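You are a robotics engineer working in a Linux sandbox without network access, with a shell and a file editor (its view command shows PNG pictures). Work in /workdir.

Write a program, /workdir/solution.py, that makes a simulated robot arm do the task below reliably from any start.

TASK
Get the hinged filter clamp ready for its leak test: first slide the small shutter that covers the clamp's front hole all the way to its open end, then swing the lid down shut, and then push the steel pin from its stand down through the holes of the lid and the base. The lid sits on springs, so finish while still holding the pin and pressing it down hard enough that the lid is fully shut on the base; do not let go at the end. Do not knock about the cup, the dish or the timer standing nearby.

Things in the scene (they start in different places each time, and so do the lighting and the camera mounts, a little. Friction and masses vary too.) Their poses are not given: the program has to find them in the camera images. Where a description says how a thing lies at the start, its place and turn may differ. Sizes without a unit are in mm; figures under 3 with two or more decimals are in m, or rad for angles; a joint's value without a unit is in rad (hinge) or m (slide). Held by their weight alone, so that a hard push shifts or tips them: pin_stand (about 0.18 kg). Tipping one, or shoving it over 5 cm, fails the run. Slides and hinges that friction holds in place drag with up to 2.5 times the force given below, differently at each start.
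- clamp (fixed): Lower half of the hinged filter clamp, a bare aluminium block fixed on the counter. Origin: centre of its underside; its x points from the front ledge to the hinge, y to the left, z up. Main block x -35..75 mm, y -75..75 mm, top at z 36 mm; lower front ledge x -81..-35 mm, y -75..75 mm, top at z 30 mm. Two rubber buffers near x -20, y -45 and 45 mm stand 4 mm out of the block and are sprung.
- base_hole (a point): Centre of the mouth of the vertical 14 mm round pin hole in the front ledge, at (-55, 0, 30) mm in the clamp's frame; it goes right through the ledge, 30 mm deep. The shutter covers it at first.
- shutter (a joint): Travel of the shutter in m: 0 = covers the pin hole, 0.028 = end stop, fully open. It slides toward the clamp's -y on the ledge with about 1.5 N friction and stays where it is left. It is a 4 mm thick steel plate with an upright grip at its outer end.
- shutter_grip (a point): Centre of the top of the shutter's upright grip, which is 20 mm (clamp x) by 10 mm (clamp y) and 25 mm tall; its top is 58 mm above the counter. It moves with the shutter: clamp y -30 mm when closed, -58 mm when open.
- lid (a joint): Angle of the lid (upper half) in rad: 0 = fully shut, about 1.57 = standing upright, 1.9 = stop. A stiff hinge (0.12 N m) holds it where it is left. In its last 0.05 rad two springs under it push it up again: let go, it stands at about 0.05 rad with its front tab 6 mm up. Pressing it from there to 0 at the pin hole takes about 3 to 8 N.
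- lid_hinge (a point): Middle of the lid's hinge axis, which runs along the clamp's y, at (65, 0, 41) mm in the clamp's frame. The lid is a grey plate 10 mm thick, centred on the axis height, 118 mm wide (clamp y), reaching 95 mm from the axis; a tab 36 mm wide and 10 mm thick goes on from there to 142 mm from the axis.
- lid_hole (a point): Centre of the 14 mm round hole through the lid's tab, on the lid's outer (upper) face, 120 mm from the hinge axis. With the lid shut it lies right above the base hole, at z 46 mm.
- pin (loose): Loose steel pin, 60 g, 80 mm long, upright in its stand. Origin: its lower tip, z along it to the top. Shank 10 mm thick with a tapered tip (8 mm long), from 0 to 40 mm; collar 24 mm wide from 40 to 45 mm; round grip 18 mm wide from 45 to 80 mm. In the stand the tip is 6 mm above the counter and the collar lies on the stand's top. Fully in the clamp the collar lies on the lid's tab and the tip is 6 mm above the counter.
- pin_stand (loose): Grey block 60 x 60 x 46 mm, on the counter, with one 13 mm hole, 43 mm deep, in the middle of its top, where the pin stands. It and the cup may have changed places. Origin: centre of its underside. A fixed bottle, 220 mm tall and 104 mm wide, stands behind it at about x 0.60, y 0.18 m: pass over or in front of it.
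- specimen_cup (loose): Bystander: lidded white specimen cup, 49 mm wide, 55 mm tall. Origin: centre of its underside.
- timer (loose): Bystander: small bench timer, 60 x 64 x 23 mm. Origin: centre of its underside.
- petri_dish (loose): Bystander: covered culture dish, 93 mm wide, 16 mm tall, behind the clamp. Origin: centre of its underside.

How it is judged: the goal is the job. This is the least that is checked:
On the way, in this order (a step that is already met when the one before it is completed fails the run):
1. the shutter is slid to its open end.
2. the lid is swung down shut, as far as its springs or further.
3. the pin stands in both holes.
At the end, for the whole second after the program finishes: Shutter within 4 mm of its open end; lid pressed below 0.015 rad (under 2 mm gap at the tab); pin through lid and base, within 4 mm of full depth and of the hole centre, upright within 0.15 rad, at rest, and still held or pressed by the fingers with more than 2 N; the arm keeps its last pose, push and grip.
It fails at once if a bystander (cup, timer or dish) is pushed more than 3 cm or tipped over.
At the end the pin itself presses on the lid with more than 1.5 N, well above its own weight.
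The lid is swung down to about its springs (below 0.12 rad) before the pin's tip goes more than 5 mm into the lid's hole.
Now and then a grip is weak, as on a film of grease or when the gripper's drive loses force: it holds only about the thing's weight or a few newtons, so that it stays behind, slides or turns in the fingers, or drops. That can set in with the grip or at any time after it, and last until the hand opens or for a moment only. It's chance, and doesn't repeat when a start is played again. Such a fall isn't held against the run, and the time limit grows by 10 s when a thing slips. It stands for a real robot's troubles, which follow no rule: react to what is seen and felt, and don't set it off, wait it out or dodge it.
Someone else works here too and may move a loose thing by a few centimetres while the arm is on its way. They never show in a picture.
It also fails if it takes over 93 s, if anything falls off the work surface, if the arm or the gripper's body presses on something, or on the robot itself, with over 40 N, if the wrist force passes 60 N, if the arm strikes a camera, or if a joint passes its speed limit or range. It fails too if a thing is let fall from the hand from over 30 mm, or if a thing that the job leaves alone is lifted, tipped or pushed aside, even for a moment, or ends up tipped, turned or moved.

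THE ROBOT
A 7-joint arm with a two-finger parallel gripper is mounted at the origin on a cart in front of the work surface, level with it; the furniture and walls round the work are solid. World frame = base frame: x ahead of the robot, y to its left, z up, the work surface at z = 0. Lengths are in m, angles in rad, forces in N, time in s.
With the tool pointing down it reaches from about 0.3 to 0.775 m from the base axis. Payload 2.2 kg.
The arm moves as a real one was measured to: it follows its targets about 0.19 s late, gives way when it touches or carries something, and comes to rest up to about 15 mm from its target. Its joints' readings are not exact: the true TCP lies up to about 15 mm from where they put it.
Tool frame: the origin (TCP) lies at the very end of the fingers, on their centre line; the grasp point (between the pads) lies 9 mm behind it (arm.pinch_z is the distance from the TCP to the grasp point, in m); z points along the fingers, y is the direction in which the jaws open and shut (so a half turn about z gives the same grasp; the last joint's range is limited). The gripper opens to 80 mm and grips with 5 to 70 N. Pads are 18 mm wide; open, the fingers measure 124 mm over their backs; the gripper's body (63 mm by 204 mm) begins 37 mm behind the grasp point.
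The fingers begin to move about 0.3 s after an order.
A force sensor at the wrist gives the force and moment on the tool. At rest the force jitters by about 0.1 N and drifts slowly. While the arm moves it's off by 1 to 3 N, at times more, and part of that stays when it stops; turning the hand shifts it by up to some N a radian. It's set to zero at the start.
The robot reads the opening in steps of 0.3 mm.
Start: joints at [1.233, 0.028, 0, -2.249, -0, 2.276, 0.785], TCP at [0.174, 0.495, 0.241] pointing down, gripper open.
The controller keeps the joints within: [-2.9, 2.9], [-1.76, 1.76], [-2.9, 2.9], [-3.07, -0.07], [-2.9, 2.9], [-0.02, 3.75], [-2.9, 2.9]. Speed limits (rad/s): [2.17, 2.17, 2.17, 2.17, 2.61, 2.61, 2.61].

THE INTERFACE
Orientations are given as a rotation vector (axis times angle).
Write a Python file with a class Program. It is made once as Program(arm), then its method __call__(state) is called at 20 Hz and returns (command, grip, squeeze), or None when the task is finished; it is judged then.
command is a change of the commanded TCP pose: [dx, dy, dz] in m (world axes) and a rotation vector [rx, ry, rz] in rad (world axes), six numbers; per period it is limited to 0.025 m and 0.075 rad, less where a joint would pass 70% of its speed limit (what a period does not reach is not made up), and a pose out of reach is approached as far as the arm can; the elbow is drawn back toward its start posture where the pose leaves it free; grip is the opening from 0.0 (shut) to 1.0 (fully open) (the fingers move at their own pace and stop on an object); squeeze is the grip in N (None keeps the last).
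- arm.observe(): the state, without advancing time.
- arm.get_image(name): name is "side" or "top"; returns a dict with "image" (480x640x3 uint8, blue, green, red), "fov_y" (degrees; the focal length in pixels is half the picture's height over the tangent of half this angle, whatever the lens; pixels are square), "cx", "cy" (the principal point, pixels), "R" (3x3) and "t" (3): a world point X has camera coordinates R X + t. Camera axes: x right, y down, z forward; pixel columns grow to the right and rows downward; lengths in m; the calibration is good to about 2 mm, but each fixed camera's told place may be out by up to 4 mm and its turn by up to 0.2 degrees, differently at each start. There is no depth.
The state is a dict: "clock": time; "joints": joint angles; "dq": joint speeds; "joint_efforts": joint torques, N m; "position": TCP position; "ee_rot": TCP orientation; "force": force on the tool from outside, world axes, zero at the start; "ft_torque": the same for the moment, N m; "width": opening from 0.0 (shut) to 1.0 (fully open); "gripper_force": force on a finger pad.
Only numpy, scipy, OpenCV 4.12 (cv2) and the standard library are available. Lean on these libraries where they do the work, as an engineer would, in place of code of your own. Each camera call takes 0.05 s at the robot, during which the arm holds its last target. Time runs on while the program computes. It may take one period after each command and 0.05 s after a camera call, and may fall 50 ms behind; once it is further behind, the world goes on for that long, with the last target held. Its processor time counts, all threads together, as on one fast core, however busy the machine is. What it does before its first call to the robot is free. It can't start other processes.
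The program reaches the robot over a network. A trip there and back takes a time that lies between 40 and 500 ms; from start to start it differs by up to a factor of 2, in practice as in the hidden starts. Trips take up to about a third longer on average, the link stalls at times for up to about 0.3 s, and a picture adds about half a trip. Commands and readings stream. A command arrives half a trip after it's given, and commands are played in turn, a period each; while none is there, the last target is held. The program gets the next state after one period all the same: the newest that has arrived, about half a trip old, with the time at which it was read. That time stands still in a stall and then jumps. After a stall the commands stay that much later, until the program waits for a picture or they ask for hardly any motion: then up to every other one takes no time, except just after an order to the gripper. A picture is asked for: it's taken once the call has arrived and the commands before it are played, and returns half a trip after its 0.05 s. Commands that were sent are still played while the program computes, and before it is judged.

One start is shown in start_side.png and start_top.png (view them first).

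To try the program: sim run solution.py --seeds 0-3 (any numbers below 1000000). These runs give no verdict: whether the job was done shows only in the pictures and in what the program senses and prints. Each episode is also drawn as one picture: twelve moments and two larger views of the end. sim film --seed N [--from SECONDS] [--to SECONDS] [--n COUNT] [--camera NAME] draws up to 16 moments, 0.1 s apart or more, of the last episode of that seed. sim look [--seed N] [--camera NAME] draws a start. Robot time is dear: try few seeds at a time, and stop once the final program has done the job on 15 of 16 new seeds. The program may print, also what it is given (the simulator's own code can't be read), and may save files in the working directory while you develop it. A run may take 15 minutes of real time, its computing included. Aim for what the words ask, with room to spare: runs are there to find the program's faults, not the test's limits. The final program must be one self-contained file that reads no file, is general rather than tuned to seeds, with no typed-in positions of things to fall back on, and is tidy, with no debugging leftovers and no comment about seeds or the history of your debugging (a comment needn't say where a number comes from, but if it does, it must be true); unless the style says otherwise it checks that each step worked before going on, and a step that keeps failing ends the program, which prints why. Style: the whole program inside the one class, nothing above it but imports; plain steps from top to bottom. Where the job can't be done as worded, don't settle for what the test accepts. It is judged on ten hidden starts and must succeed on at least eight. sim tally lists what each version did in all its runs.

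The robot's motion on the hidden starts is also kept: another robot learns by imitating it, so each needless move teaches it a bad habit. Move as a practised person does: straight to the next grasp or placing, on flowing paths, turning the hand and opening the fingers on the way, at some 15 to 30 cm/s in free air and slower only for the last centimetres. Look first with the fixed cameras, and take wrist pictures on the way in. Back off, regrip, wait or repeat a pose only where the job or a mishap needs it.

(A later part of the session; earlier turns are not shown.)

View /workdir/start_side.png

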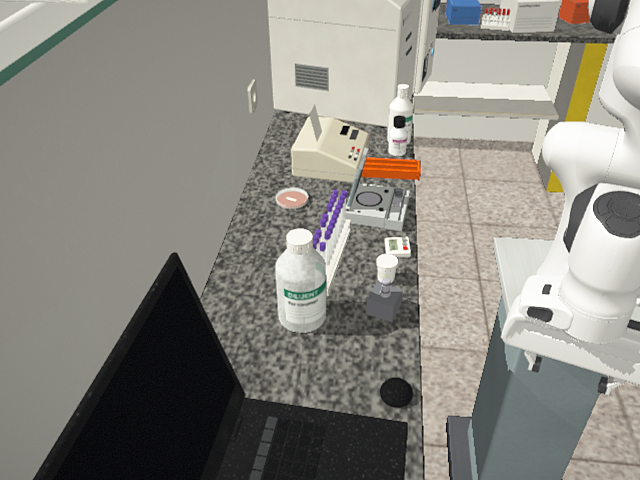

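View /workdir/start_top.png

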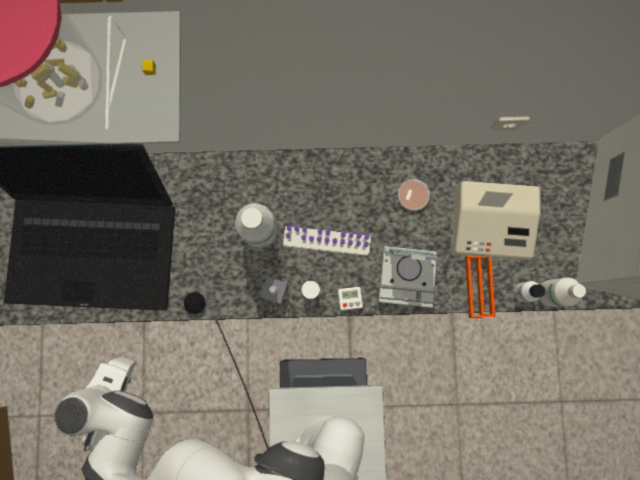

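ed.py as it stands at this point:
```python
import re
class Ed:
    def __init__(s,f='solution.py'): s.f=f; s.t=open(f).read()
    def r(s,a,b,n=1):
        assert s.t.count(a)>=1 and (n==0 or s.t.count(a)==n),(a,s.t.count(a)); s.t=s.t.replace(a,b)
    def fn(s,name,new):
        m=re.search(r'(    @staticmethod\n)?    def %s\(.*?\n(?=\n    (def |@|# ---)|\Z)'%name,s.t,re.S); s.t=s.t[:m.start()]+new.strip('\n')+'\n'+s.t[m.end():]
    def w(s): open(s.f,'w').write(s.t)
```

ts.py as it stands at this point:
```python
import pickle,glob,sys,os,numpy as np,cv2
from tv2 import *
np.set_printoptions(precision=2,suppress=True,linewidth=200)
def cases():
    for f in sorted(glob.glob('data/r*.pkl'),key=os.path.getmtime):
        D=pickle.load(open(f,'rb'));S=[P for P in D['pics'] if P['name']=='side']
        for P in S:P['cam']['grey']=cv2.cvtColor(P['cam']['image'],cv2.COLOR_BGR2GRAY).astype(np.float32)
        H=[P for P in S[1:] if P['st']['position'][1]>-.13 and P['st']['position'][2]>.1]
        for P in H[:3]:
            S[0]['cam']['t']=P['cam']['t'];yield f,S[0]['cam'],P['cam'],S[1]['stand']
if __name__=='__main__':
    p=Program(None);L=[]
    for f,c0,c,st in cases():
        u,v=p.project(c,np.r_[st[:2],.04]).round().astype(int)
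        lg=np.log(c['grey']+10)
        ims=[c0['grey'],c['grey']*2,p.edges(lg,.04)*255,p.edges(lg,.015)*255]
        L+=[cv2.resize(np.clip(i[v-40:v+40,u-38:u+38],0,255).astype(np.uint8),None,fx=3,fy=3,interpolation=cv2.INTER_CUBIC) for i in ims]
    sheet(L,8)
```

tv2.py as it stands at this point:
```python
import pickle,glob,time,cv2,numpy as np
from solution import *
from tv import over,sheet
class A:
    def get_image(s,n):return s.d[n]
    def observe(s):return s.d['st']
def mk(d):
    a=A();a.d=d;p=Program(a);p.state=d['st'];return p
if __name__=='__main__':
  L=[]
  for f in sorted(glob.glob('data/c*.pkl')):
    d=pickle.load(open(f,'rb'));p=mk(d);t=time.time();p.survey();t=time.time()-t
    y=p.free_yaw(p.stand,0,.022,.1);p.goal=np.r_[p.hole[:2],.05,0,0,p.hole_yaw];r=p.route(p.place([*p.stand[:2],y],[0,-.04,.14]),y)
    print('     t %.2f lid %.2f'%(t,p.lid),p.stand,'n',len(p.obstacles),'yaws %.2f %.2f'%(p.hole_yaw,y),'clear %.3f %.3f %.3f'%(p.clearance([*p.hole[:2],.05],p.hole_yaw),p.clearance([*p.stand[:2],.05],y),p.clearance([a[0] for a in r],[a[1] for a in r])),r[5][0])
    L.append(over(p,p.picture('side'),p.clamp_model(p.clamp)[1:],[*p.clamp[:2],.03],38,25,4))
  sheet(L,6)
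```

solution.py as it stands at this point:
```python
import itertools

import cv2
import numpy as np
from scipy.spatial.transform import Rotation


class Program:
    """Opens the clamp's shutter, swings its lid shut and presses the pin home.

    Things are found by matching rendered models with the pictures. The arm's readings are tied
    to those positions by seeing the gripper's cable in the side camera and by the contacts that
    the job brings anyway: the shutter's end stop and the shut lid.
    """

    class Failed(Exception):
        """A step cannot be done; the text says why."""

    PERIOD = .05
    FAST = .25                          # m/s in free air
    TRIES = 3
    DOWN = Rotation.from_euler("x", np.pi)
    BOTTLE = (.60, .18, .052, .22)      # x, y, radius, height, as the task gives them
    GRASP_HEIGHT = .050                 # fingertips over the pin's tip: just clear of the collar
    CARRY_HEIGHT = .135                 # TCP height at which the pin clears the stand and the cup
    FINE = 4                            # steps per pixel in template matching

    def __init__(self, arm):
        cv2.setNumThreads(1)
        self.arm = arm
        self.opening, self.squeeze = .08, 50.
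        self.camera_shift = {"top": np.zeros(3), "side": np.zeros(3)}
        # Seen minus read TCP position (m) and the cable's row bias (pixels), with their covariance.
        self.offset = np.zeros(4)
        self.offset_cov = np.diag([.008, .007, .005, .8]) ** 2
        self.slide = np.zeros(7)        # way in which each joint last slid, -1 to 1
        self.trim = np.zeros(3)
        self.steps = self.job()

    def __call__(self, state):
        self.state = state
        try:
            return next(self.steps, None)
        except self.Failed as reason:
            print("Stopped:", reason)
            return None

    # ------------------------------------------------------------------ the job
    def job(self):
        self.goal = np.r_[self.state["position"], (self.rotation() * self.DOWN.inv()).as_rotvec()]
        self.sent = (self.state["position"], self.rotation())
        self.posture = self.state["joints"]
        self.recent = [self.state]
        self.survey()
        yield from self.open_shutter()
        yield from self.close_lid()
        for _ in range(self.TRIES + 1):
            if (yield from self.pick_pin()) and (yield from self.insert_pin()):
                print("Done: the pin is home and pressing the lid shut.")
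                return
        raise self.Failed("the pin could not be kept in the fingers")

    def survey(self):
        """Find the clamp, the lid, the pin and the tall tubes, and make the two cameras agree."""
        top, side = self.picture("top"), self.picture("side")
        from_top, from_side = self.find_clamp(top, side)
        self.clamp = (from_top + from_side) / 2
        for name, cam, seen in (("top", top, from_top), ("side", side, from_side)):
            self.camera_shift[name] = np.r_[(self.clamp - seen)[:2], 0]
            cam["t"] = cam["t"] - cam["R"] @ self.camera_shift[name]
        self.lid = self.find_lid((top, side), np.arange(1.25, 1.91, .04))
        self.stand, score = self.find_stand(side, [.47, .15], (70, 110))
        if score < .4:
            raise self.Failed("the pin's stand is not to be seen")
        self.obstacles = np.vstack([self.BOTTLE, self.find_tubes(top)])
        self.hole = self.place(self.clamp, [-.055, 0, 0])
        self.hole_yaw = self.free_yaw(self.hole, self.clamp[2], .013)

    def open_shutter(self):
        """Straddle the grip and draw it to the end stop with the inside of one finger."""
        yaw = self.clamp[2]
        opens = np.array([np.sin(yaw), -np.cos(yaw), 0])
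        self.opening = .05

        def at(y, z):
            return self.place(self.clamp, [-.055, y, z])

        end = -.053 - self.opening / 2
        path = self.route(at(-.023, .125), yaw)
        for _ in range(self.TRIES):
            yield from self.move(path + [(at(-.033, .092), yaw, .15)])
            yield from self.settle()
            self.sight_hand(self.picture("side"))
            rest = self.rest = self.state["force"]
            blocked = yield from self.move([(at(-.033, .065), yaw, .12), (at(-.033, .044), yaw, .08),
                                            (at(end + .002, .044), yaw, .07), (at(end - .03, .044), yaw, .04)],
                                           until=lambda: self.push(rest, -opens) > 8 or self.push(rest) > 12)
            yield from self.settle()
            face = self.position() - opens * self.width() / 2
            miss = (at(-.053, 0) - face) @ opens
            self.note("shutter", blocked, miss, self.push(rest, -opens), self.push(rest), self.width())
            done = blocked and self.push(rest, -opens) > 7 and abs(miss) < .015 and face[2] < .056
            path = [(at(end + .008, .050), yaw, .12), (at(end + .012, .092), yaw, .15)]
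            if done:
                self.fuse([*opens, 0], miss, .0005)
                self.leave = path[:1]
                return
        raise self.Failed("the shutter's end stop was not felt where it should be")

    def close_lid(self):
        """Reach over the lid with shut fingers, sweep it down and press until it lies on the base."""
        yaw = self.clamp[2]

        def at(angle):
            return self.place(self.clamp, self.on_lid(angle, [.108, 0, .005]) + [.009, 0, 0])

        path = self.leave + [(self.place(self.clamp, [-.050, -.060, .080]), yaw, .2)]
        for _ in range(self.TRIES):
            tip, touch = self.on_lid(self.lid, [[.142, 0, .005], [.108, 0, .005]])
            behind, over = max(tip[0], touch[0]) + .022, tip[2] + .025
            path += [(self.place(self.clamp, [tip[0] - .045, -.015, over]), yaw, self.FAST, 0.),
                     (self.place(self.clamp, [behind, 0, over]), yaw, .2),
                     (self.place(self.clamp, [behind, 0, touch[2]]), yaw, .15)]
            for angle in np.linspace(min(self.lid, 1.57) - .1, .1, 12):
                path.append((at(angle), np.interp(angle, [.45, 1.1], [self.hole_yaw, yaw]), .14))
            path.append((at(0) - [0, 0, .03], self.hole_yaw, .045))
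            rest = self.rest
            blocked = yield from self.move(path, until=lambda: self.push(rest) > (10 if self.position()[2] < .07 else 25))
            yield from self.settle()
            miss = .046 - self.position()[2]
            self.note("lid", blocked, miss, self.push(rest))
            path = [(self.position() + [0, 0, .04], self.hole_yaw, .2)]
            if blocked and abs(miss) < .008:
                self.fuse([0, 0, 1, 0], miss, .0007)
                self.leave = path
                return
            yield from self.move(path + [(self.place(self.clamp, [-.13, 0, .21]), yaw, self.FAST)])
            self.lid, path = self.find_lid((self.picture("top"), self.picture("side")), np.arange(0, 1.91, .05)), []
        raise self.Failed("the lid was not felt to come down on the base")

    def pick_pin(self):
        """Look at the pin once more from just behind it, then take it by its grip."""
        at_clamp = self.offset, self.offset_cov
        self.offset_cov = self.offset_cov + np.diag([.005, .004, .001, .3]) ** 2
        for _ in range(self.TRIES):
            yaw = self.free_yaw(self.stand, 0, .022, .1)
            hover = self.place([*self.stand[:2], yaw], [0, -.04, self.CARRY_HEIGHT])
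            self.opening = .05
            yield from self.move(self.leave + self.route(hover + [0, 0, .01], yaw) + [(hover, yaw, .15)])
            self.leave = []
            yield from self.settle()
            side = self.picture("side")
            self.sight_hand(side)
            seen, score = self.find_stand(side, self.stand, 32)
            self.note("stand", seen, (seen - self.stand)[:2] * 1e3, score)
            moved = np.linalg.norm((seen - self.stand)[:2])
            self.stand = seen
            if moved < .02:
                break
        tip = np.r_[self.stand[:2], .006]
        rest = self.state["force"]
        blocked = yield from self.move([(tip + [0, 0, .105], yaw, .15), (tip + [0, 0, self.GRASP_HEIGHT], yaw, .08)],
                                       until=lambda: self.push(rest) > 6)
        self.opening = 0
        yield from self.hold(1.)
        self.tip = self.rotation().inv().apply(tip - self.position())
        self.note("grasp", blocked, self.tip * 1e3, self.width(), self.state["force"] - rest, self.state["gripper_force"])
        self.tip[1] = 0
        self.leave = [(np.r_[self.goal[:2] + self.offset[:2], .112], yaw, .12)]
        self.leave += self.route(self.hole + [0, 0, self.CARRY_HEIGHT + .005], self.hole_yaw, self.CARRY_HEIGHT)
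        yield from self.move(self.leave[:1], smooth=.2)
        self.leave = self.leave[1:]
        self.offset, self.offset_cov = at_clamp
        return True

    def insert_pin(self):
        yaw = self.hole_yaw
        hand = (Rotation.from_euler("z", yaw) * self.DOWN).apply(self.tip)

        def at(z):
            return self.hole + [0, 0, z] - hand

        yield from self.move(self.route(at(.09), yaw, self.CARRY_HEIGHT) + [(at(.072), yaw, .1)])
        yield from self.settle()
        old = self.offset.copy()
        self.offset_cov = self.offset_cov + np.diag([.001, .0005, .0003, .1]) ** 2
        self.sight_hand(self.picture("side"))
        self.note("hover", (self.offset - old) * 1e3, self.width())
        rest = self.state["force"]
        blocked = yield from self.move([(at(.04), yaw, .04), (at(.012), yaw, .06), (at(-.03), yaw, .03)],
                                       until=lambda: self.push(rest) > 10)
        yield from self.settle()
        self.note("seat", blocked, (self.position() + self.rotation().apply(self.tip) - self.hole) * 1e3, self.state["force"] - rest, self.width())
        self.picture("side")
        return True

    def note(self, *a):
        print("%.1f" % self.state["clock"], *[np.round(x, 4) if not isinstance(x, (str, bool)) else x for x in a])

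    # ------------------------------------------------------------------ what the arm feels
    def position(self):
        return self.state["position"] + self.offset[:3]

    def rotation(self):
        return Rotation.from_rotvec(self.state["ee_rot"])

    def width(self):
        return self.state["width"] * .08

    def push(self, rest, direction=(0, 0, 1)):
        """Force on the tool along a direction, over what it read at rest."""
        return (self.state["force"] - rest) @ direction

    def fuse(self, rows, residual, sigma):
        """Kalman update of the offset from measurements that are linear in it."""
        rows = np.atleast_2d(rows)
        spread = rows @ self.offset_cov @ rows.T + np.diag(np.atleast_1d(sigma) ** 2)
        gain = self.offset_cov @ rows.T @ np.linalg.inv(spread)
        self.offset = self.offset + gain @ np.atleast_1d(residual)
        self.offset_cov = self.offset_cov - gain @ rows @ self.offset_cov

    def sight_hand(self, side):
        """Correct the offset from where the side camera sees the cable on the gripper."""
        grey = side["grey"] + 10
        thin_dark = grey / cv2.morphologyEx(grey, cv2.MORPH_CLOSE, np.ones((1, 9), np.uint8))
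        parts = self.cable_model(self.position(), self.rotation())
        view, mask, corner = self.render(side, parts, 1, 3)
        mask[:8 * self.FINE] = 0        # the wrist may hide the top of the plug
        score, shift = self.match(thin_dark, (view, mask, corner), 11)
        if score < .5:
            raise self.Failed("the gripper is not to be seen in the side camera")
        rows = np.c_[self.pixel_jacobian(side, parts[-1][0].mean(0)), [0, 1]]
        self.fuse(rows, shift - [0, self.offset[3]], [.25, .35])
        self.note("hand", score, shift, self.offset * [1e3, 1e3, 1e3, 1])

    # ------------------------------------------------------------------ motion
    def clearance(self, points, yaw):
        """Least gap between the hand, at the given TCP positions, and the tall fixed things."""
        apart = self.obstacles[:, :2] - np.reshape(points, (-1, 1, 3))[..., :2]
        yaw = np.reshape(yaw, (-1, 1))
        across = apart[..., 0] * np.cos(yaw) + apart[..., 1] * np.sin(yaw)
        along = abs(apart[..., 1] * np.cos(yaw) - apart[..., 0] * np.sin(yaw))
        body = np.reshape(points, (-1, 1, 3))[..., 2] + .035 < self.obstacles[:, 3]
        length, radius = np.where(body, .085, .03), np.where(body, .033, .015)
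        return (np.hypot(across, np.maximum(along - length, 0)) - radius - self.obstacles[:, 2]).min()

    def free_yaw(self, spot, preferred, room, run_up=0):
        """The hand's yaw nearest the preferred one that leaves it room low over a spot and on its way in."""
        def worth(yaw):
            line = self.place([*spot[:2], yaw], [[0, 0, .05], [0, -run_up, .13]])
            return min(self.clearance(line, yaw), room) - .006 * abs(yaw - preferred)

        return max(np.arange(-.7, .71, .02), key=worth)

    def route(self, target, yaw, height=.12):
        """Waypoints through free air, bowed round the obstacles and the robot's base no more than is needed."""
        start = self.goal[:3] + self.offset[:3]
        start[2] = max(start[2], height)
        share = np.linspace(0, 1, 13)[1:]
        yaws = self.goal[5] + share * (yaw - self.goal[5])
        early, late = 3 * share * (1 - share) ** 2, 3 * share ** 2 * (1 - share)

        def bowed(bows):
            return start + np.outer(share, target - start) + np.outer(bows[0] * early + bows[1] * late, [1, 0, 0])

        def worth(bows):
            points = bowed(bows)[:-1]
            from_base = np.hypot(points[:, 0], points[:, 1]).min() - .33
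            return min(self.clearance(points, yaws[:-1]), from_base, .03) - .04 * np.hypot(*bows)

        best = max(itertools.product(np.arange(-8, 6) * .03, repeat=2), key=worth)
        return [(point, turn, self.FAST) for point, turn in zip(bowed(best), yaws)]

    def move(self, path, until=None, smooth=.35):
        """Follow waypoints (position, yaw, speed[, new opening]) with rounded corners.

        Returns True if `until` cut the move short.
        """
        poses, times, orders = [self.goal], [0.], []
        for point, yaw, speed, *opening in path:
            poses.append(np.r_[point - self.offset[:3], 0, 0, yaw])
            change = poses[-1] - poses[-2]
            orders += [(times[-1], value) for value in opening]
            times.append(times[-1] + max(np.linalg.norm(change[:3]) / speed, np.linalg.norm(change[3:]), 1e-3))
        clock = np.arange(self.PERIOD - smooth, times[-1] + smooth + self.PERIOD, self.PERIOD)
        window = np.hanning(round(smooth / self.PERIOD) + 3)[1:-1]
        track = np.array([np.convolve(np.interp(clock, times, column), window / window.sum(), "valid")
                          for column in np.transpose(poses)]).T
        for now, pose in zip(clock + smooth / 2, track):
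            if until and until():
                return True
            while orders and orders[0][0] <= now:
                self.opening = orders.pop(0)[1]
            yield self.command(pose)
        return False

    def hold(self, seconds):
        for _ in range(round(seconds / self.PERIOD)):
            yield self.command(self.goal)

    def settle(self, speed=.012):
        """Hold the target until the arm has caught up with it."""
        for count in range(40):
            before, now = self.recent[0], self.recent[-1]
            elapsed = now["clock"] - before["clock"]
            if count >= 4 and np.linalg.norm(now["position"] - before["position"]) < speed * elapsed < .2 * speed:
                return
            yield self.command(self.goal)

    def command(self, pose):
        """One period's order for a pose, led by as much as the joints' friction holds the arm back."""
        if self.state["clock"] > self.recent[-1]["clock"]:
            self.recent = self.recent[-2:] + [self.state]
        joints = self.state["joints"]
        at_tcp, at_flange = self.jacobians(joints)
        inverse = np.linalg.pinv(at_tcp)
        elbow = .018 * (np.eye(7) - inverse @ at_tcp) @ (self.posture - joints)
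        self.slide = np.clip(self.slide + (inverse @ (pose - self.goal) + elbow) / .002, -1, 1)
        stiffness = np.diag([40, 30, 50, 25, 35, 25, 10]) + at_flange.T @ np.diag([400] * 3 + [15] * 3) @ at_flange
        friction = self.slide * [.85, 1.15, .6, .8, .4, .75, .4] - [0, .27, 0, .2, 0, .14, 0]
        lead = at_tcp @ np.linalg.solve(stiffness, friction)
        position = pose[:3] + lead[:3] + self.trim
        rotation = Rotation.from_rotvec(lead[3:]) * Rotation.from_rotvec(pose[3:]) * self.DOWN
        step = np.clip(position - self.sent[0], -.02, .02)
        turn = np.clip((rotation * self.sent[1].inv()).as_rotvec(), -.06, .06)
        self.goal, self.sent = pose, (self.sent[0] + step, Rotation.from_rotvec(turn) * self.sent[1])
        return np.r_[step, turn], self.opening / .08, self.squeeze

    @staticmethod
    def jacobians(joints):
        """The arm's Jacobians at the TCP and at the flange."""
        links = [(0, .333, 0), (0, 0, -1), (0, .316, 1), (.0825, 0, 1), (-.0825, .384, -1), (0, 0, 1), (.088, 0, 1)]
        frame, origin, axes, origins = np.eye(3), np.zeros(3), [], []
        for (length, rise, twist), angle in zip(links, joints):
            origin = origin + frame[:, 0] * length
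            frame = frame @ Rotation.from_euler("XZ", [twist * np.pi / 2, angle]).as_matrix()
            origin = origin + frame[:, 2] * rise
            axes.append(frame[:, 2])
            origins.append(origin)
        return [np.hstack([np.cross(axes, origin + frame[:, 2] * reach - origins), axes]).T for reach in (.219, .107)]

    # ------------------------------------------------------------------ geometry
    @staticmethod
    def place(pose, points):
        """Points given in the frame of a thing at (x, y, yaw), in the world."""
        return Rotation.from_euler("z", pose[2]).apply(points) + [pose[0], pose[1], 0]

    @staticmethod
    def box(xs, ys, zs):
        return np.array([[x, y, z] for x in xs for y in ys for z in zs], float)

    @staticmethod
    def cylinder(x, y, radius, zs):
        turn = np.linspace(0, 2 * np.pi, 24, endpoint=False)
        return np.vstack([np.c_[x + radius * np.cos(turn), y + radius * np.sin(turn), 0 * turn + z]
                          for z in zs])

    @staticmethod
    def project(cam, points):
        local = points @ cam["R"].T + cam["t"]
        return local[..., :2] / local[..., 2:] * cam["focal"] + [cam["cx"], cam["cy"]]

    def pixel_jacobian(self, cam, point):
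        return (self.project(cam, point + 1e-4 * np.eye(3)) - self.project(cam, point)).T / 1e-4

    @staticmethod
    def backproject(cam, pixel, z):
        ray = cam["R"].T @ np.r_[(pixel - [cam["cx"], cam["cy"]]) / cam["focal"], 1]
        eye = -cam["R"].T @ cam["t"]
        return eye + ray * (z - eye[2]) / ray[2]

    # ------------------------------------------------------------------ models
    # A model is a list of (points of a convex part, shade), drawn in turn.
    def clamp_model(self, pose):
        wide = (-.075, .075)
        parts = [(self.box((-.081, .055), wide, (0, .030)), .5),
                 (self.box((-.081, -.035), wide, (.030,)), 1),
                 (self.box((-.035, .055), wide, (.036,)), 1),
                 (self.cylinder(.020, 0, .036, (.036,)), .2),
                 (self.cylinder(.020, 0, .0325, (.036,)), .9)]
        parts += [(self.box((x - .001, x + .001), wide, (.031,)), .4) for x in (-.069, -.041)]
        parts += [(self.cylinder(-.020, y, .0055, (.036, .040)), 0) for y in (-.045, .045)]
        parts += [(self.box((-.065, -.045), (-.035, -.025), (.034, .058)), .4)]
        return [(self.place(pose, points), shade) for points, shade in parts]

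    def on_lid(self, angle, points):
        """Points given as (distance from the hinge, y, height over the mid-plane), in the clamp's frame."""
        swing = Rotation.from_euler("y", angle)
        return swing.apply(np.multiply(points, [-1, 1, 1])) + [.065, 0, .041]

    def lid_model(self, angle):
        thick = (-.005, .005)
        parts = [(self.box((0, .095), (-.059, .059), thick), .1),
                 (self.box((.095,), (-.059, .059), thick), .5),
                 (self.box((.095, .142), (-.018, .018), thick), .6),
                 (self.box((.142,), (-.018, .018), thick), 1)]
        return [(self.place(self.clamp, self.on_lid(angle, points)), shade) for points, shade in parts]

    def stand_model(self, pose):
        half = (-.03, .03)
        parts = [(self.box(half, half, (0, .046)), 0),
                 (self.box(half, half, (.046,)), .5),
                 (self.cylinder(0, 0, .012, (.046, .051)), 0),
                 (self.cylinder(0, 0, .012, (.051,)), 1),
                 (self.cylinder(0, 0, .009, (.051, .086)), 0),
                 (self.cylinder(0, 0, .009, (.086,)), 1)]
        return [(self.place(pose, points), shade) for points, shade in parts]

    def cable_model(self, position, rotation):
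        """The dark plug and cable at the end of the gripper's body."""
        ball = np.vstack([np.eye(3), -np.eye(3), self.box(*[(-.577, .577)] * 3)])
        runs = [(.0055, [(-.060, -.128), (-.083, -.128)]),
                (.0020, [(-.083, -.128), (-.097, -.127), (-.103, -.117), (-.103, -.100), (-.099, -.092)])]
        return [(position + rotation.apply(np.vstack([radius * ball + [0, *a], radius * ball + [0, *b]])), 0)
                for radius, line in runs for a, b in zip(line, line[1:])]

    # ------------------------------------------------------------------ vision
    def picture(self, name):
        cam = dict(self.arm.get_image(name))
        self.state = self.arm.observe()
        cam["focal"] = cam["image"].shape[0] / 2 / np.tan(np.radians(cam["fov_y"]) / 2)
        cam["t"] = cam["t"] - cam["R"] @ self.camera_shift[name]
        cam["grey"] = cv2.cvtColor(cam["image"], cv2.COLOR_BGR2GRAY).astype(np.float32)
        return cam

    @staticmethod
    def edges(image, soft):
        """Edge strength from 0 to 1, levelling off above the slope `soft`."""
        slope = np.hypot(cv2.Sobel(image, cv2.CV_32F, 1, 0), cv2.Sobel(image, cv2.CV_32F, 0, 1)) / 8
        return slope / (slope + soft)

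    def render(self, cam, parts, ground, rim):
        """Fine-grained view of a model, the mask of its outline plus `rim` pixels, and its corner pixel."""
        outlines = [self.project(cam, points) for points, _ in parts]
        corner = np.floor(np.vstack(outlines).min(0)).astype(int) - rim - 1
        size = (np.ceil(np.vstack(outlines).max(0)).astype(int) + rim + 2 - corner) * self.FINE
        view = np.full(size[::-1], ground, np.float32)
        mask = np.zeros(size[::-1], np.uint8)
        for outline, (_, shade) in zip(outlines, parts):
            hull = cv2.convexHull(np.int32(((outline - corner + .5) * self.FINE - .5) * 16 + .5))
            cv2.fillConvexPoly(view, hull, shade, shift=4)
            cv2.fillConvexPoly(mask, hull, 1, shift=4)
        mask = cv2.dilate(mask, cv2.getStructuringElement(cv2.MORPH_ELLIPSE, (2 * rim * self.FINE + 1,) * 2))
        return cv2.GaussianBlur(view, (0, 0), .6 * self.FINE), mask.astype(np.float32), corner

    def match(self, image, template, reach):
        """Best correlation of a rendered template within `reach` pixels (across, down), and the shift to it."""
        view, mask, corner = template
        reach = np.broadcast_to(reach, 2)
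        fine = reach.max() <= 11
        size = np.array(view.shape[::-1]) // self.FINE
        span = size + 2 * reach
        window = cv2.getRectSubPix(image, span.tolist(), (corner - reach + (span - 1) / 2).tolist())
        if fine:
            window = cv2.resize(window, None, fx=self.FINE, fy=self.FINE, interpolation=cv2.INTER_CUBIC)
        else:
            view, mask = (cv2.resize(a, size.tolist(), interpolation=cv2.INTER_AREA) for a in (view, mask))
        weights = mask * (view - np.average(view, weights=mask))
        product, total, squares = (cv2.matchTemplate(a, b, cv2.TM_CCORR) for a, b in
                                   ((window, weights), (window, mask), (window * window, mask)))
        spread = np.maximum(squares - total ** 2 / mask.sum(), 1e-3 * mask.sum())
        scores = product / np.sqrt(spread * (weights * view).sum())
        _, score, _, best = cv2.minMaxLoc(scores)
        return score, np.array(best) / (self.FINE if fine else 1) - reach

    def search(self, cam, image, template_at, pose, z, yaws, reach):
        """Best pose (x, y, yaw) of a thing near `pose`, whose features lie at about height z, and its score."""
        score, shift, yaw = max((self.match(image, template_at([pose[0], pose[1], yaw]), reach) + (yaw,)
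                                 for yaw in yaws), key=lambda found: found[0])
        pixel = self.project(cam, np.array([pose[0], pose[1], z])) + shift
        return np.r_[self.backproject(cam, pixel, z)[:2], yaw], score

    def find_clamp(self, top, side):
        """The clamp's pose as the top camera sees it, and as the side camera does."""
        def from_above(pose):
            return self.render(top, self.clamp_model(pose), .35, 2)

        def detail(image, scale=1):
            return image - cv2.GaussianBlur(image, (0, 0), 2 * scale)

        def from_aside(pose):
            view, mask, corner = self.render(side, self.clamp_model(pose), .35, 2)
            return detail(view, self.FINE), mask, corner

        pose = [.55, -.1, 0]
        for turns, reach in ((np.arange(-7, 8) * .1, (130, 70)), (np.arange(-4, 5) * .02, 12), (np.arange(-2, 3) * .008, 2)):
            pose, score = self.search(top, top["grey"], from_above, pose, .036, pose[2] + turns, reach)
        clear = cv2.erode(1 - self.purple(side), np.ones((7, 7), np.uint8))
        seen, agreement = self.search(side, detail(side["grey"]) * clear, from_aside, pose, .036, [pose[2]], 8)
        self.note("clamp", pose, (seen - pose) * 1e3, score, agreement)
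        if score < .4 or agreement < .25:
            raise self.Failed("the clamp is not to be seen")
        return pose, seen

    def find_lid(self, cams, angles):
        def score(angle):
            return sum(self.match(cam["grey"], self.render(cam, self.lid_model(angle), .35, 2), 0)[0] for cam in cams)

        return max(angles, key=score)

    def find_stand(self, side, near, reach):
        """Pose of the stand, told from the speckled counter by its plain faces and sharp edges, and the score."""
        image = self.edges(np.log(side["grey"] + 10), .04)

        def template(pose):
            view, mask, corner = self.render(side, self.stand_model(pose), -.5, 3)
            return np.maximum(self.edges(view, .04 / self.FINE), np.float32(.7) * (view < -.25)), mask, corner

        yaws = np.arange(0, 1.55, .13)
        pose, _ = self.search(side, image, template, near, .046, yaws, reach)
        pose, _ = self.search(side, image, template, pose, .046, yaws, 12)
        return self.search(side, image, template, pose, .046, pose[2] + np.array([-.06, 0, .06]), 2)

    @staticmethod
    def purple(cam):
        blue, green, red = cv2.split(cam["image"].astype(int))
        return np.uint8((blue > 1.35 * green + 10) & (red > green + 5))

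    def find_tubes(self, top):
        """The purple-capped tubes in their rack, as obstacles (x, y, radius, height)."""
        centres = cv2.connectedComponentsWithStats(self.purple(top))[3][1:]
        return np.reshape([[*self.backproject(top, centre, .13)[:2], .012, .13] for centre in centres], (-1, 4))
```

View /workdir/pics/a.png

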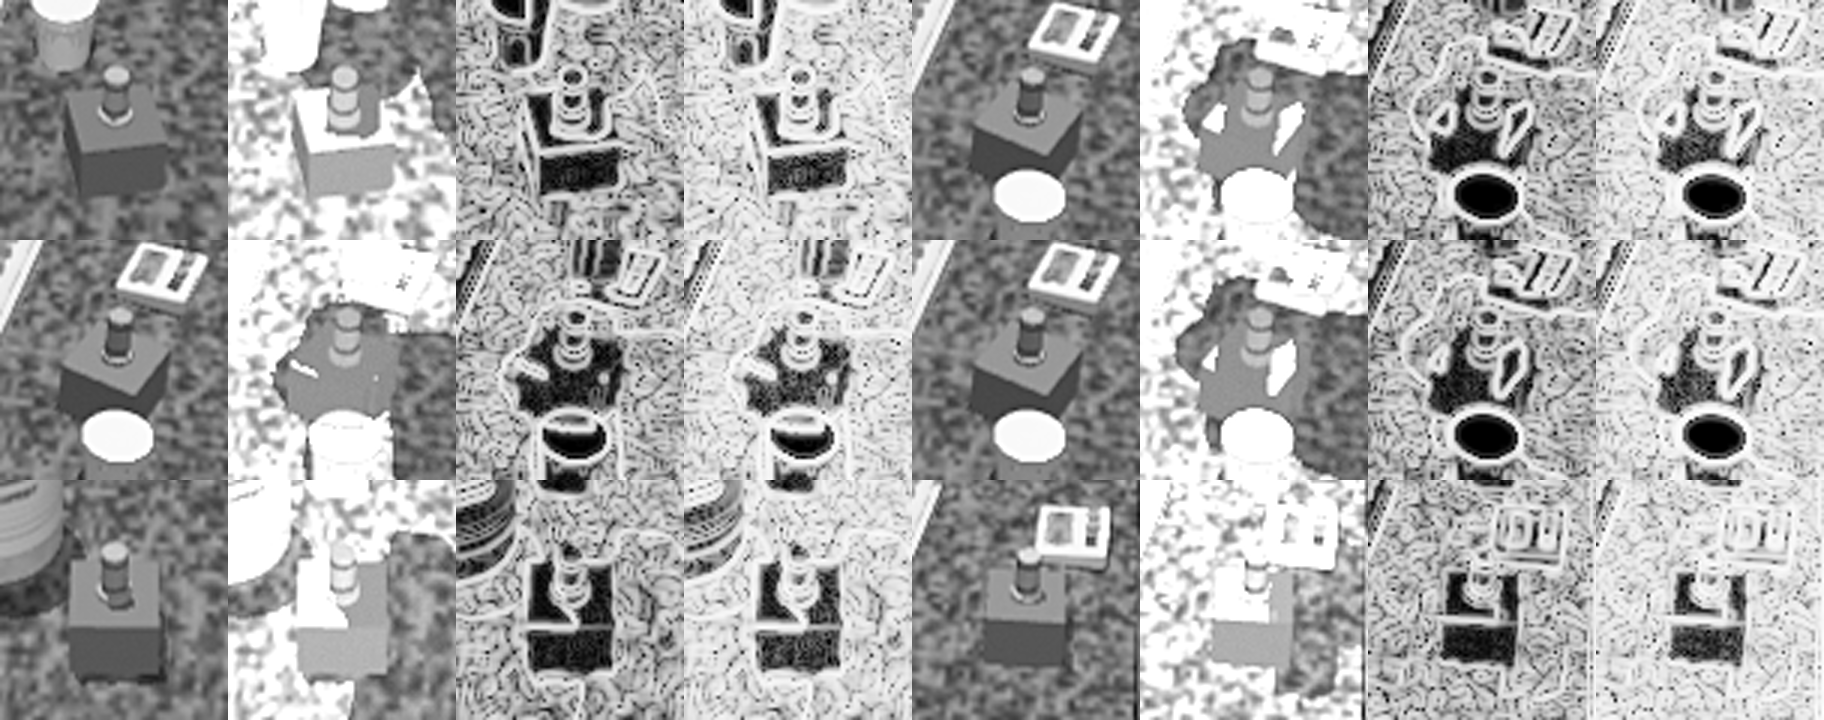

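```bash
cd /workdir; python3 - <<'E'
from ed import *
e=Ed()
e.r("[(-.060, -.128), (-.083, -.128)]","[(-.060, -.133), (-.083, -.133)]")
e.r("[(-.083, -.128), (-.097, -.127), (-.103, -.117), (-.103, -.100), (-.099, -.092)]","[(-.083, -.133), (-.097, -.132), (-.103, -.122), (-.103, -.105), (-.099, -.097)]")
e.r("CARRY_HEIGHT = .135                 # TCP height at which the pin clears the stand and the cup","CARRY_HEIGHT = .140                 # TCP height at which even a slipped pin clears stand and cup")
e.fn('stand_model','''
    def stand_model(self, pose, lit):
        half = (-.03, .03)
        parts = [(self.box(half, half, (0, .046)), 0),
                 (self.box(half, half, (.046,)), .5 * lit),
                 (self.cylinder(0, 0, .012, (.046, .051)), .2),
                 (self.cylinder(0, 0, .012, (.051,)), .2 + .8 * lit),
                 (self.cylinder(0, 0, .009, (.051, .061)), .2),
                 (self.cylinder(0, 0, .009, (.061, .063)), -.2),
                 (self.cylinder(0, 0, .009, (.063, .082)), .2),
                 (self.cylinder(0, 0, .009, (.082, .084)), -.2),
                 (self.cylinder(0, 0, .009, (.084, .086)), .2),
                 (self.cylinder(0, 0, .009, (.086,)), .2 + .8 * lit)]
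        return [(self.place(pose, points), shade) for points, shade in parts]
''')
e.fn('find_stand','''
    def find_stand(self, side, near, reach, lights):
        """Pose and score of the stand, told from the speckled counter by its plain faces and their edges."""
        speckle = np.float32(.7)
        image = self.edges(np.log(side["grey"] + 10), .04)
        image[side["grey"] > 215] = speckle     # the white cup is plain too

        def find(lit):
            def template(pose):
                view, mask, corner = self.render(side, self.stand_model(pose, lit), -1, 3)
                return np.maximum(self.edges(view, .04 / self.FINE), speckle * (view < -.5)), mask, corner

            pose, _ = self.search(side, image, template, near, .046, np.arange(12) * np.pi / 24, reach)
            return self.search(side, image, template, pose, .046, pose[2] + np.arange(-2, 3) * .06, 3)

        return max(map(find, lights), key=lambda found: found[1])
''')
e.r("(70, 110))","(70, 110), [1])")
e.fn('open_shutter','''
    def open_shutter(self):
        """Straddle the grip and draw it to the end stop with the inside of one finger."""
        yaw = self.clamp[2]
        opens = np.array([np.sin(yaw), -np.cos(yaw), 0])

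        def at(y, z):
            return self.place(self.clamp, [-.055, y, z])

        self.opening, start = .05, -.033
        path = self.route(at(start + .012, .120), yaw)
        for _ in range(self.TRIES):
            yield from self.move(path + [(at(start, .090), yaw, .15)])
            yield from self.settle()
            self.sight_hand(self.picture("side"))
            self.rest = self.state["force"]
            end = -.053 - self.opening / 2
            yield from self.move([(at(start, .044), yaw, .10), (at(end - .012, .044), yaw, .08),
                                  (at(end - .050, .044), yaw, .05)],
                                 until=lambda: self.stalled(6, -opens) or self.push() > 10)
            finger = self.position() - opens * self.width() / 2
            miss = (at(-.053, 0) - finger) @ opens
            self.note("shutter", miss, self.push(-opens), self.push(), self.width())
            if self.stalled(6, -opens) and abs(miss) < .015 and finger[2] < .056:
                self.fuse([*opens, 0], miss, .0005)
                self.leave = [(at(end + .004, .050), yaw, .2), (at(end + .012, .075), yaw, .2)]
                return
            # Wide open, the fingers straddle the grip wherever it now stands.
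            self.opening, start = .08, -.044
            path = [(np.r_[self.position()[:2], .090], yaw, .15)]
        raise self.Failed("the shutter's end stop was not felt where it should be")
''')
e.fn('close_lid','''
    def close_lid(self):
        """Reach over the lid with shut fingers, sweep it down and press until it lies on the base."""
        yaw = self.clamp[2]

        def at(angle):
            return self.place(self.clamp, self.on_lid(angle, [.108, 0, .005]) + [.009, 0, 0])

        path = self.leave
        for _ in range(self.TRIES):
            tip, touch = self.on_lid(self.lid, [[.142, 0, .005], [.108, 0, .005]])
            behind, over = max(tip[0], touch[0]) + .024, tip[2] + .022
            path += [(self.place(self.clamp, [tip[0] - .045, -.015, over]), yaw, self.FAST, 0.),
                     (self.place(self.clamp, [behind, 0, over]), yaw, .2),
                     (self.place(self.clamp, [behind, 0, touch[2]]), yaw, .15)]
            for angle in np.linspace(min(self.lid, 1.57) - .1, .05, 12):
                path.append((at(angle), np.interp(angle, [.45, 1.1], [self.hole_yaw, yaw]), .15))
            path.append((at(0) - [0, 0, .03], self.hole_yaw, .05))
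            pressed = yield from self.move(path, until=lambda: self.stalled(13) or self.push() > 25)
            miss = .046 - self.position()[2]
            self.note("lid", pressed, miss, self.push())
            self.leave = [(self.position() + [0, 0, .05], self.hole_yaw, .2)]
            if pressed and abs(miss) < .007:
                self.fuse([0, 0, 1, 0], miss, .0007)
                return
            yield from self.move(self.leave + [(self.place(self.clamp, [-.13, 0, .21]), yaw, self.FAST)])
            self.lid = self.find_lid((self.picture("top"), self.picture("side")), np.arange(.05, 1.91, .05))
            path = []
        raise self.Failed("the lid was not felt to come down on the base")
''')
e.fn('pick_pin','''
    def pick_pin(self):
        """Look at the pin once more from just behind it, then take it by its grip."""
        self.offset_cov = self.offset_cov + np.diag([.005, .004, .001, .3]) ** 2
        for _ in range(self.TRIES + 2):
            yaw = self.free_yaw(self.stand, 0, .022, .1)
            hover = self.place([*self.stand[:2], yaw], [0, -.04, .135])
            self.opening = .05
            yield from self.move(self.leave + self.route(hover, yaw))
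            yield from self.settle()
            side = self.picture("side")
            self.sight_hand(side)
            seen, score = self.find_stand(side, self.stand, 32, [0, 1])
            self.note("stand", seen, (seen - self.stand)[:2] * 1e3, score)
            self.stand = seen
            yaw = self.free_yaw(self.stand, yaw, .022)
            tip = np.r_[self.stand[:2], .006]
            self.rest = self.state["force"]
            bumped = yield from self.move([(tip + [0, 0, .110], yaw, .15), (tip + [0, 0, self.GRASP_HEIGHT], yaw, .09)],
                                          until=lambda: self.push() > 5)
            if not bumped and (yield from self.grasp()):
                self.tip = self.rotation().inv().apply(tip - self.position()) * [1, 0, 1]
                self.note("grasp", self.rotation().inv().apply(tip - self.position()) * 1e3, self.width(), self.state["force"] - self.rest)
                self.leave = [(np.r_[tip[:2], self.CARRY_HEIGHT], yaw, .15)]
                return True
            self.note("no grasp", bumped, self.width())
            self.opening = .05
            yield from self.hold(.1 if bumped else .5)
            self.leave = [(np.r_[self.position()[:2], .12], yaw, .15)]
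        raise self.Failed("the pin could not be grasped")

    def grasp(self):
        """Close the fingers; True if they have the pin between them."""
        self.opening = 0.
        for _ in range(40):
            yield from self.hold(self.PERIOD)
            if self.state["gripper_force"] > 20 or self.width() < .01:
                break
        return self.holding() and self.push() < 5
''')
e.fn('insert_pin','''
    def insert_pin(self):
        """Carry the pin to the hole and press it home; False if it is lost on the way."""
        yaw = self.hole_yaw
        hand = Rotation.from_euler("z", yaw) * self.DOWN
        self.change_offset(*self.at_clamp)

        def at(tip_height, aside=(0, 0)):
            return self.hole + [*aside, tip_height] - hand.apply(self.tip)

        def lost():
            return not self.holding()

        over = np.r_[at(0)[:2], self.CARRY_HEIGHT]
        if (yield from self.move(self.leave + self.route(over, yaw, self.CARRY_HEIGHT), until=lost)):
            self.note("lost", self.position())
            return False
        self.rest = self.state["force"]
        path = [(at(.068), yaw, .10)]
        for aside in self.search_pattern():
            path += [(at(.040, aside), yaw, .05), (at(.008, aside), yaw, .08), (at(-.035, aside), yaw, .04)]
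            yield from self.move(path, until=lambda: self.push() > 11 or lost())
            yield from self.settle()
            height = (self.position() + self.rotation().apply(self.tip))[2]
            if .010 < height < .038:
                # The pin is in the lid but hangs low in the fingers: let them slide down to its collar.
                self.squeeze = 5.
                yield from self.move([(at(-.035, aside), yaw, .04)], until=lambda: self.stalled(18) or lost())
                self.squeeze = self.SQUEEZE
                height = (self.position() + self.rotation().apply(self.tip))[2]
            self.note("seat", aside, (self.position() + self.rotation().apply(self.tip) - self.hole) * 1e3, self.state["force"] - self.rest, self.width())
            if lost():
                return False
            if height < .010 and self.push() > 10:
                return True
            self.picture("side")
            path = [(at(height + .014, aside), yaw, .1)]
        raise self.Failed("the pin would not go into the hole")

    def search_pattern(self):
        return [(0, 0)] + [(r * np.cos(a), r * np.sin(a)) for r in (.005, .01) for a in np.arange(6) * np.pi / 3]

    def change_offset(self, offset, covariance):
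        self.leave = [(point + (offset - self.offset)[:3], *rest) for point, *rest in self.leave]
        self.offset, self.offset_cov = offset, covariance
''')
e.r('''        for _ in range(self.TRIES + 1):
            if (yield from self.pick_pin())''','''        self.at_clamp = self.offset, self.offset_cov
        for _ in range(self.TRIES + 1):
            if (yield from self.pick_pin())''')
e.r('''                return
        raise self.Failed("the pin could not be kept''','''                return
            self.leave = []
            yield from self.move([(np.array([.36, -.3, .25]), 0, self.FAST)])
            yield from self.settle()
            self.picture("top"), self.picture("side")
        raise self.Failed("the pin could not be kept''')
e.fn('push','''
    def holding(self):
        return .012 < self.width() < .026

    def push(self, direction=(0, 0, 1)):
        """Force on the tool along a direction, over what it last read in free air."""
        return (self.state["force"] - self.rest) @ direction

    def still(self, speed):
        elapsed = self.recent[-1]["clock"] - self.recent[0]["clock"]
        return np.linalg.norm(self.recent[-1]["position"] - self.recent[0]["position"]) < speed * min(elapsed, .15)

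    def stalled(self, force, direction=(0, 0, 1)):
        """Whether something rigid has stopped the hand and pushes back with this force."""
        return self.push(direction) > force and self.still(.005)
''')
e.fn('settle','''
    def settle(self):
        """Hold the target until the arm has caught up with it."""
        for count in range(40):
            if count >= 4 and self.still(.015):
                return
            yield self.command(self.goal)
''')
e.r('''        if self.state["clock"] > self.recent[-1]["clock"]:
            self.recent = self.recent[-2:] + [self.state]
''','')
e.r('''        self.state = state
''','''        self.state = state
        if not self.recent or state["clock"] > self.recent[-1]["clock"]:
            self.recent = self.recent[-2:] + [state]
''')
e.r("        self.recent = [self.state]\n","")
e.r("        self.trim = np.zeros(3)\n","        self.recent = []                # the last few distinct states\n")
e.r(" + self.trim","")
e.r("self.opening, self.squeeze = .08, 50.","self.opening, self.squeeze = .08, self.SQUEEZE")
e.r("    TRIES = 3\n","    SQUEEZE = 50.\n    TRIES = 3\n")
e.w()
E
cat > ts2.py <<'E'
from ts import *
p=Program(None)
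for f,c0,c,st in cases():
    print(f,*['%s %.2f'%((a-st)[:2]*1e3,s) for a,s in (p.find_stand(c,st,32,[l]) for l in (0,1))])
E
python3 ts2.py; python3 tv2.py | grep -v clamp | cut -c1-50; rm data/r*.pkl.x 2>/dev/null; mkdir -p old; cp data/r*.pkl old/
```

```text
data/r405_196.pkl [0.43 1.53] 0.57 [0.47 0.8 ] 0.72
data/r-1249_-426.pkl [-0.62  0.72] 0.48 [-0.47 -0.92] 0.48
data/r-1249_-426.pkl [ 0.08 -0.82] 0.64 [-0.47 -0.92] 0.59
data/r-1249_-426.pkl [-0.7   1.54] 0.49 [-0.54 -0.1 ] 0.48
data/r-1925_369.pkl [-0.06  0.68] 0.77 [0. 0.] 0.85
data/r2294_-134.pkl [0.52 0.96] 0.71 [0.57 0.08] 0.85
     t 0.38 lid 1.49 [0.446 0.189 0.262] n 20 yaws
     t 0.34 lid 1.61 [0.501 0.271 0.071] n 20 yaws
     t 0.39 lid 1.69 [0.544 0.289 1.047] n 20 yaws
     t 0.38 lid 1.57 [0.455 0.108 1.178] n 20 yaws
     t 0.39 lid 1.53 [0.523 0.347 1.44 ] n 20 yaws
     t 0.36 lid 1.65 [0.48  0.056 1.369] n 20 yaws
     t 0.33 lid 1.57 [0.437 0.04  0.06 ] n 20 yaws
     t 0.37 lid 1.53 [0.489 0.178 1.44 ] n 20 yaws
     t 0.37 lid 1.41 [0.48  0.113 1.309] n 20 yaws
     t 0.36 lid 1.69 [0.43  0.132 0.464] n 20 yaws
     t 0.38 lid 1.45 [0.49  0.223 1.5  ] n 20 yaws
     t 0.40 lid 1.57 [0.427 0.05  0.714] n 20 yaws
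     t 0.38 lid 1.33 [0.469 0.097 0.202] n 20 yaws
     t 0.40 lid 1.69 [0.533 0.338 1.036] n 20 yaws
     t 0.38 lid 1.65 [ 0.415 -0.059 -0.12 ] n 20 y
     t 0.32 lid 1.69 [0.507 0.332 1.178] n 20 yaws
     t 0.33 lid 1.41 [0.442 0.174 0.202] n 20 yaws
     t 0.33 lid 1.65 [0.399 0.185 0.453] n 20 yaws
     t 0.33 lid 1.49 [0.472 0.23  1.5  ] n 20 yaws
     t 0.34 lid 1.53 [0.457 0.    1.178] n 20 yaws
     t 0.31 lid 1.57 [0.476 0.088 0.785] n 20 yaws
     t 0.37 lid 1.53 [0.454 0.125 1.178] n 20 yaws
     t 0.38 lid 1.37 [0.483 0.295 1.32 ] n 20 yaws
     t 0.34 lid 1.49 [ 0.469  0.087 -0.06 ] n 20 y
     t 0.33 lid 1.61 [0.414 0.182 1.369] n 20 yaws
     t 0.34 lid 1.37 [0.451 0.056 0.856] n 20 yaws
     t 0.32 lid 1.57 [0.422 0.144 0.393] n 20 yaws
     t 0.36 lid 1.57 [ 0.441  0.239 -0.06 ] n 20 y
```

```bash
cd /workdir; cat > go.sh <<'E'
cat solution.py devtail.py > dev.py; sim run dev.py --seeds $1 > out.txt; cat out.txt >> all.txt; grep -v -e drawn -e printed: -e ' clamp ' out.txt | sed -e 's/(forces smoothed.*limit)//' -e 's/ of it while the program computed//'
E
python3 - <<'E'
from ed import *
e=Ed()
e.r("np.round(x, 4) if not isinstance(x, (str, bool)) else x","np.array2string(np.asarray(x), precision=4 if np.abs(x).max() < .6 else 2, suppress_small=True) if not isinstance(x, (str, bool)) else x")
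e.w()
E
sh go.sh 2-13
```

```text
seed 2: ran (23.63 s, 0.54 s)
  peaks : {'wrist_N': 25.79, 'joint_speed': 0.37}
    5.1 hand 0.94 [-1.75  3.75] [ 3.74  6.44 -5.57  0.39]
    6.8 shutter -0.0085 7.2 1.11 0.05
    10.7 lid True -0.002 13.62
    14.3 hand 0.5617 [ 3.5  -2.75] [-1.61  9.64 -2.9  -0.58]
    14.3 stand [0.54 0.29 1.05] [-0.07  0.65] 0.84
    16.6 grasp [-1.38 -1.95 50.23] 0.0168 [-0.2872 -0.3738 -0.5458]
    22.1 seat [0 0] [ 1.92 -1.86  4.52] [-5.44  2.26 17.3 ] 0.0168
    Done: the pin is home and pressing the lid shut.
    key -2888_-625
seed 3: ran (21.62 s, 0.52 s)
  peaks : {'wrist_N': 22.82, 'joint_speed': 0.25}
    5.2 hand 0.97 [0.   0.75] [-0.19  1.25 -1.12  0.08]
    6.9 shutter 0.0003 11.4 2.9 0.05
    10.7 lid True -0.0022 13.48
    13.4 hand 0.93 [0.75 0.25] [-1.97  2.5  -3.46 -0.45]
    13.4 stand [0.45 0.11 1.12] [-0.62  0.72] 0.4854
    15.7 grasp [-0.42 -0.14 49.65] 0.0168 [ 0.2771  0.3886 -0.0779]
    20.2 seat [0 0] [-0.52 -0.88  5.84] [-7.08  5.69 19.04] 0.0168
    Done: the pin is home and pressing the lid shut.
    key -1249_-426
seed 4: ran (25.1 s, 0.53 s)
  peaks : {'wrist_N': 23.72, 'joint_speed': 0.36}
    5.9 hand 0.88 [0.75 3.5 ] [-2.8   5.71 -5.16  0.38]
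    7.7 shutter -0.0057 7.2 -0.0824 0.05
    11.4 lid True -0.0019 14.18
    15.4 hand 0.74 [ 3.   -3.75] [-7.02  4.15 -3.55 -0.47]
    15.4 stand [0.52 0.35 1.44] [-0.1  0.6] 0.78
    17.9 grasp [ 2.53 -5.03 50.51] 0.0171 [ 0.2386  0.4408 -0.2746]
    23.6 seat [0 0] [-0.71 -0.21  4.77] [-6.01  2.9  15.87] 0.0171
    Done: the pin is home and pressing the lid shut.
    key -3139_296
seed 5: ran (20.92 s, 0.49 s)
  peaks : {'wrist_N': 22.75, 'joint_speed': 0.3}
    5.2 hand 0.94 [0.5  2.75] [-1.47  4.54 -4.    0.29]
    6.8 shutter -0.0032 7.37 0.71 0.05
    10.6 lid True -0.0012 16.92
    12.9 hand 0.92 [ 0.75 -1.  ] [-2.92  5.49 -3.3  -0.22]
    12.9 stand [0.48 0.05 1.31] [-0.53 -0.92] 0.77
    15.1 grasp [ 1.26  0.05 49.01] 0.0168 [-0.033  -0.0903 -0.4418]
    19.4 seat [0 0] [-0.73 -0.81  5.62] [-8.41  3.46 17.82] 0.0168
    Done: the pin is home and pressing the lid shut.
    key -1838_52
seed 6: ran (22.17 s, 0.48 s)
  peaks : {'wrist_N': 34.54, 'joint_speed': 0.25}
    5.5 hand 0.93 [-0.5   2.75] [ 0.72  4.69 -4.1   0.29]
    7.2 shutter -0.0024 8.4 1.6 0.05
    11.0 lid True -0.0004 16.02
    13.5 hand 0.94 [ 1.   -0.75] [-1.16  4.63 -3.11  0.02]
    13.5 stand [0.4372 0.0391 0.06  ] [ 0.05 -0.89] 0.84
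    16.0 grasp [ 2.1  -0.31 49.2 ] 0.0168 [0.0237 0.5724 0.0701]
    20.6 seat [0 0] [ 0.3  -0.75  5.66] [-9.73  5.82 22.43] 0.0168
    Done: the pin is home and pressing the lid shut.
    key 2294_-134
seed 7: ran (23.11 s, 0.51 s)
  peaks : {'wrist_N': 24.38, 'joint_speed': 0.25}
    5.5 hand 0.92 [-1.25  3.25] [ 2.25  5.52 -4.94  0.34]
    7.2 shutter -0.0017 7.05 0.1728 0.05
    10.8 lid True 0.0008 15.12
    14.4 hand 0.91 [ 2.  -0.5] [-0.97  4.47 -3.21  0.42]
    14.4 stand [0.49 0.18 1.44] [ 0.08 -0.74] 0.71
    16.8 grasp [ 1.58 -0.98 49.79] 0.0168 [-0.21  0.38 -0.84]
    21.6 seat [0 0] [ 0.35 -0.7   5.19] [-6.05  4.4  17.01] 0.0168
    Done: the pin is home and pressing the lid shut.
    key -1652_1994
seed 8: ran (22.19 s, 0.44 s)
  peaks : {'wrist_N': 25.74, 'joint_speed': 0.28}
    5.6 hand 0.94 [0.5  0.75] [-1.3   1.23 -1.07  0.08]
    7.3 shutter 0.0002 10.4 1.84 0.05
    10.9 lid True -0.0021 16.22
    13.8 hand 0.94 [0.75 0.  ] [-2.94  1.99 -3.18 -0.43]
    13.8 stand [0.48 0.11 1.31] [-0.5541 -0.0566] 0.5365
    16.2 grasp [ 0.67 -0.11 49.26] 0.0171 [ 0.64 -0.04 -0.62]
    20.7 seat [0 0] [ 0.42 -1.05  8.78] [-5.01  3.39 16.01] 0.0168
    Done: the pin is home and pressing the lid shut.
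    key -2808_734
seed 9: ran (22.44 s, 0.51 s)
  peaks : {'wrist_N': 21.39, 'joint_speed': 0.28}
    5.4 hand 0.94 [-2.75  4.  ] [ 5.6   7.17 -6.18  0.42]
    7.2 shutter -0.0098 9.25 2.11 0.05
    11.1 lid True -0.0023 18.43
    13.9 hand 0.9 [ 2.25 -2.75] [ 1.31 11.05 -3.11 -0.69]
    13.9 stand [0.4305 0.1323 0.4636] [0. 0.] 0.81
    16.2 grasp [-0.18  0.36 49.16] 0.0168 [ 0.01  0.65 -0.39]
    20.9 seat [0 0] [ 0.37 -1.72  5.83] [-5.8   3.1  15.37] 0.0168
    Done: the pin is home and pressing the lid shut.
    key 1094_-958
seed 10: ran (33.38 s, 0.65 s)
  peaks : {'wrist_N': 25.5, 'joint_speed': 0.28}
    5.7 hand 0.94 [-0.5  3.5] [ 0.43  5.87 -5.36  0.38]
    7.6 shutter -0.0077 7.24 0.2827 0.05
    11.3 lid True -0.0019 14.42
    14.6 hand 0.91 [ 1.75 -1.75] [-2.66 10.17 -3.28 -0.49]
    14.6 stand [ 0.4895  0.2228 -0.06  ] [-0.5103 -0.0826] 0.73
    17.0 grasp [ 1.52 -0.8  50.3 ] 0.0168 [ 0.0361 -0.0785 -0.2901]
    17.8 lost [0.4931 0.2239 0.0951]
    24.4 hand 0.9 [ 1.75 -2.  ] [-2.6   9.61 -3.24 -0.5 ]
    24.4 stand [ 0.4899  0.2192 -0.06  ] [ 0.38 -3.64] 0.74
    26.7 grasp [ 1.8  -0.75 50.04] 0.0168 [ 0.2318 -0.1265 -0.4802]
    31.8 seat [0 0] [-1.04 -0.5   5.09] [-7.46  3.6  16.56] 0.0168
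    Done: the pin is home and pressing the lid shut.
    key -2873_814
seed 11: ran (21.58 s, 0.54 s)
  peaks : {'wrist_N': 22.74, 'joint_speed': 0.31}
    5.6 hand 0.68 [0.  1.5] [-0.35  2.48 -2.24  0.16]
    7.3 shutter -0.0034 8.03 0.1142 0.05
    11.1 lid True -0.003 19.83
    13.6 hand 0.82 [ 1.25 -1.25] [-3.01  4.47 -3.21 -0.83]
    13.6 stand [0.43 0.05 0.73] [-0.  0.] 0.68
    15.9 grasp [-0.25  0.14 48.98] 0.0168 [0.4933 0.0426 0.2233]
    20.2 seat [0 0] [-1.32 -0.53  6.11] [-6.97  4.76 18.01] 0.0168
    Done: the pin is home and pressing the lid shut.
    key 953_79
seed 12: ran (24.17 s, 0.51 s)
  peaks : {'wrist_N': 25.18, 'joint_speed': 0.35}
    5.5 hand 0.95 [-0.5  3. ] [ 0.67  5.1  -4.39  0.31]
    7.2 shutter -0.0035 7.51 0.1838 0.05
    11.1 lid True -0.0005 19.91
    14.9 hand 0.73 [ 2.75 -0.25] [-3.67  7.43 -3.14  0.03]
    14.9 stand [0.53 0.34 1.05] [-0.5477  0.5346] 0.84
    17.3 grasp [ 0.73 -3.99 50.27] 0.0168 [-0.1526  0.0401 -0.5795]
    22.7 seat [0 0] [-0.43 -0.51  4.41] [-8.79  3.92 19.22] 0.0168
    Done: the pin is home and pressing the lid shut.
    key 2500_449
seed 13: ran (25.12 s, 0.52 s)
  peaks : {'wrist_N': 31.09, 'joint_speed': 0.35}
    5.4 hand 0.91 [-0.5   2.25] [ 0.86  3.81 -3.33  0.24]
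    7.1 shutter -0.0027 6.02 -0.69 0.05
    11.1 lid True -0.0018 18.72
    15.3 hand 0.92 [ 2.25 -1.25] [-2.7   4.34 -3.51 -0.38]
    15.3 stand [0.51 0.33 1.18] [0.41 0.65] 0.73
    17.6 grasp [-0.23 -3.04 49.94] 0.0168 [ 0.1254 -0.044  -0.2767]
    23.5 seat [0 0] [ 1.08 -1.74  5.01] [-8.46  2.41 20.46] 0.0168
    Done: the pin is home and pressing the lid shut.
    key -1865_-1355
12 run
```

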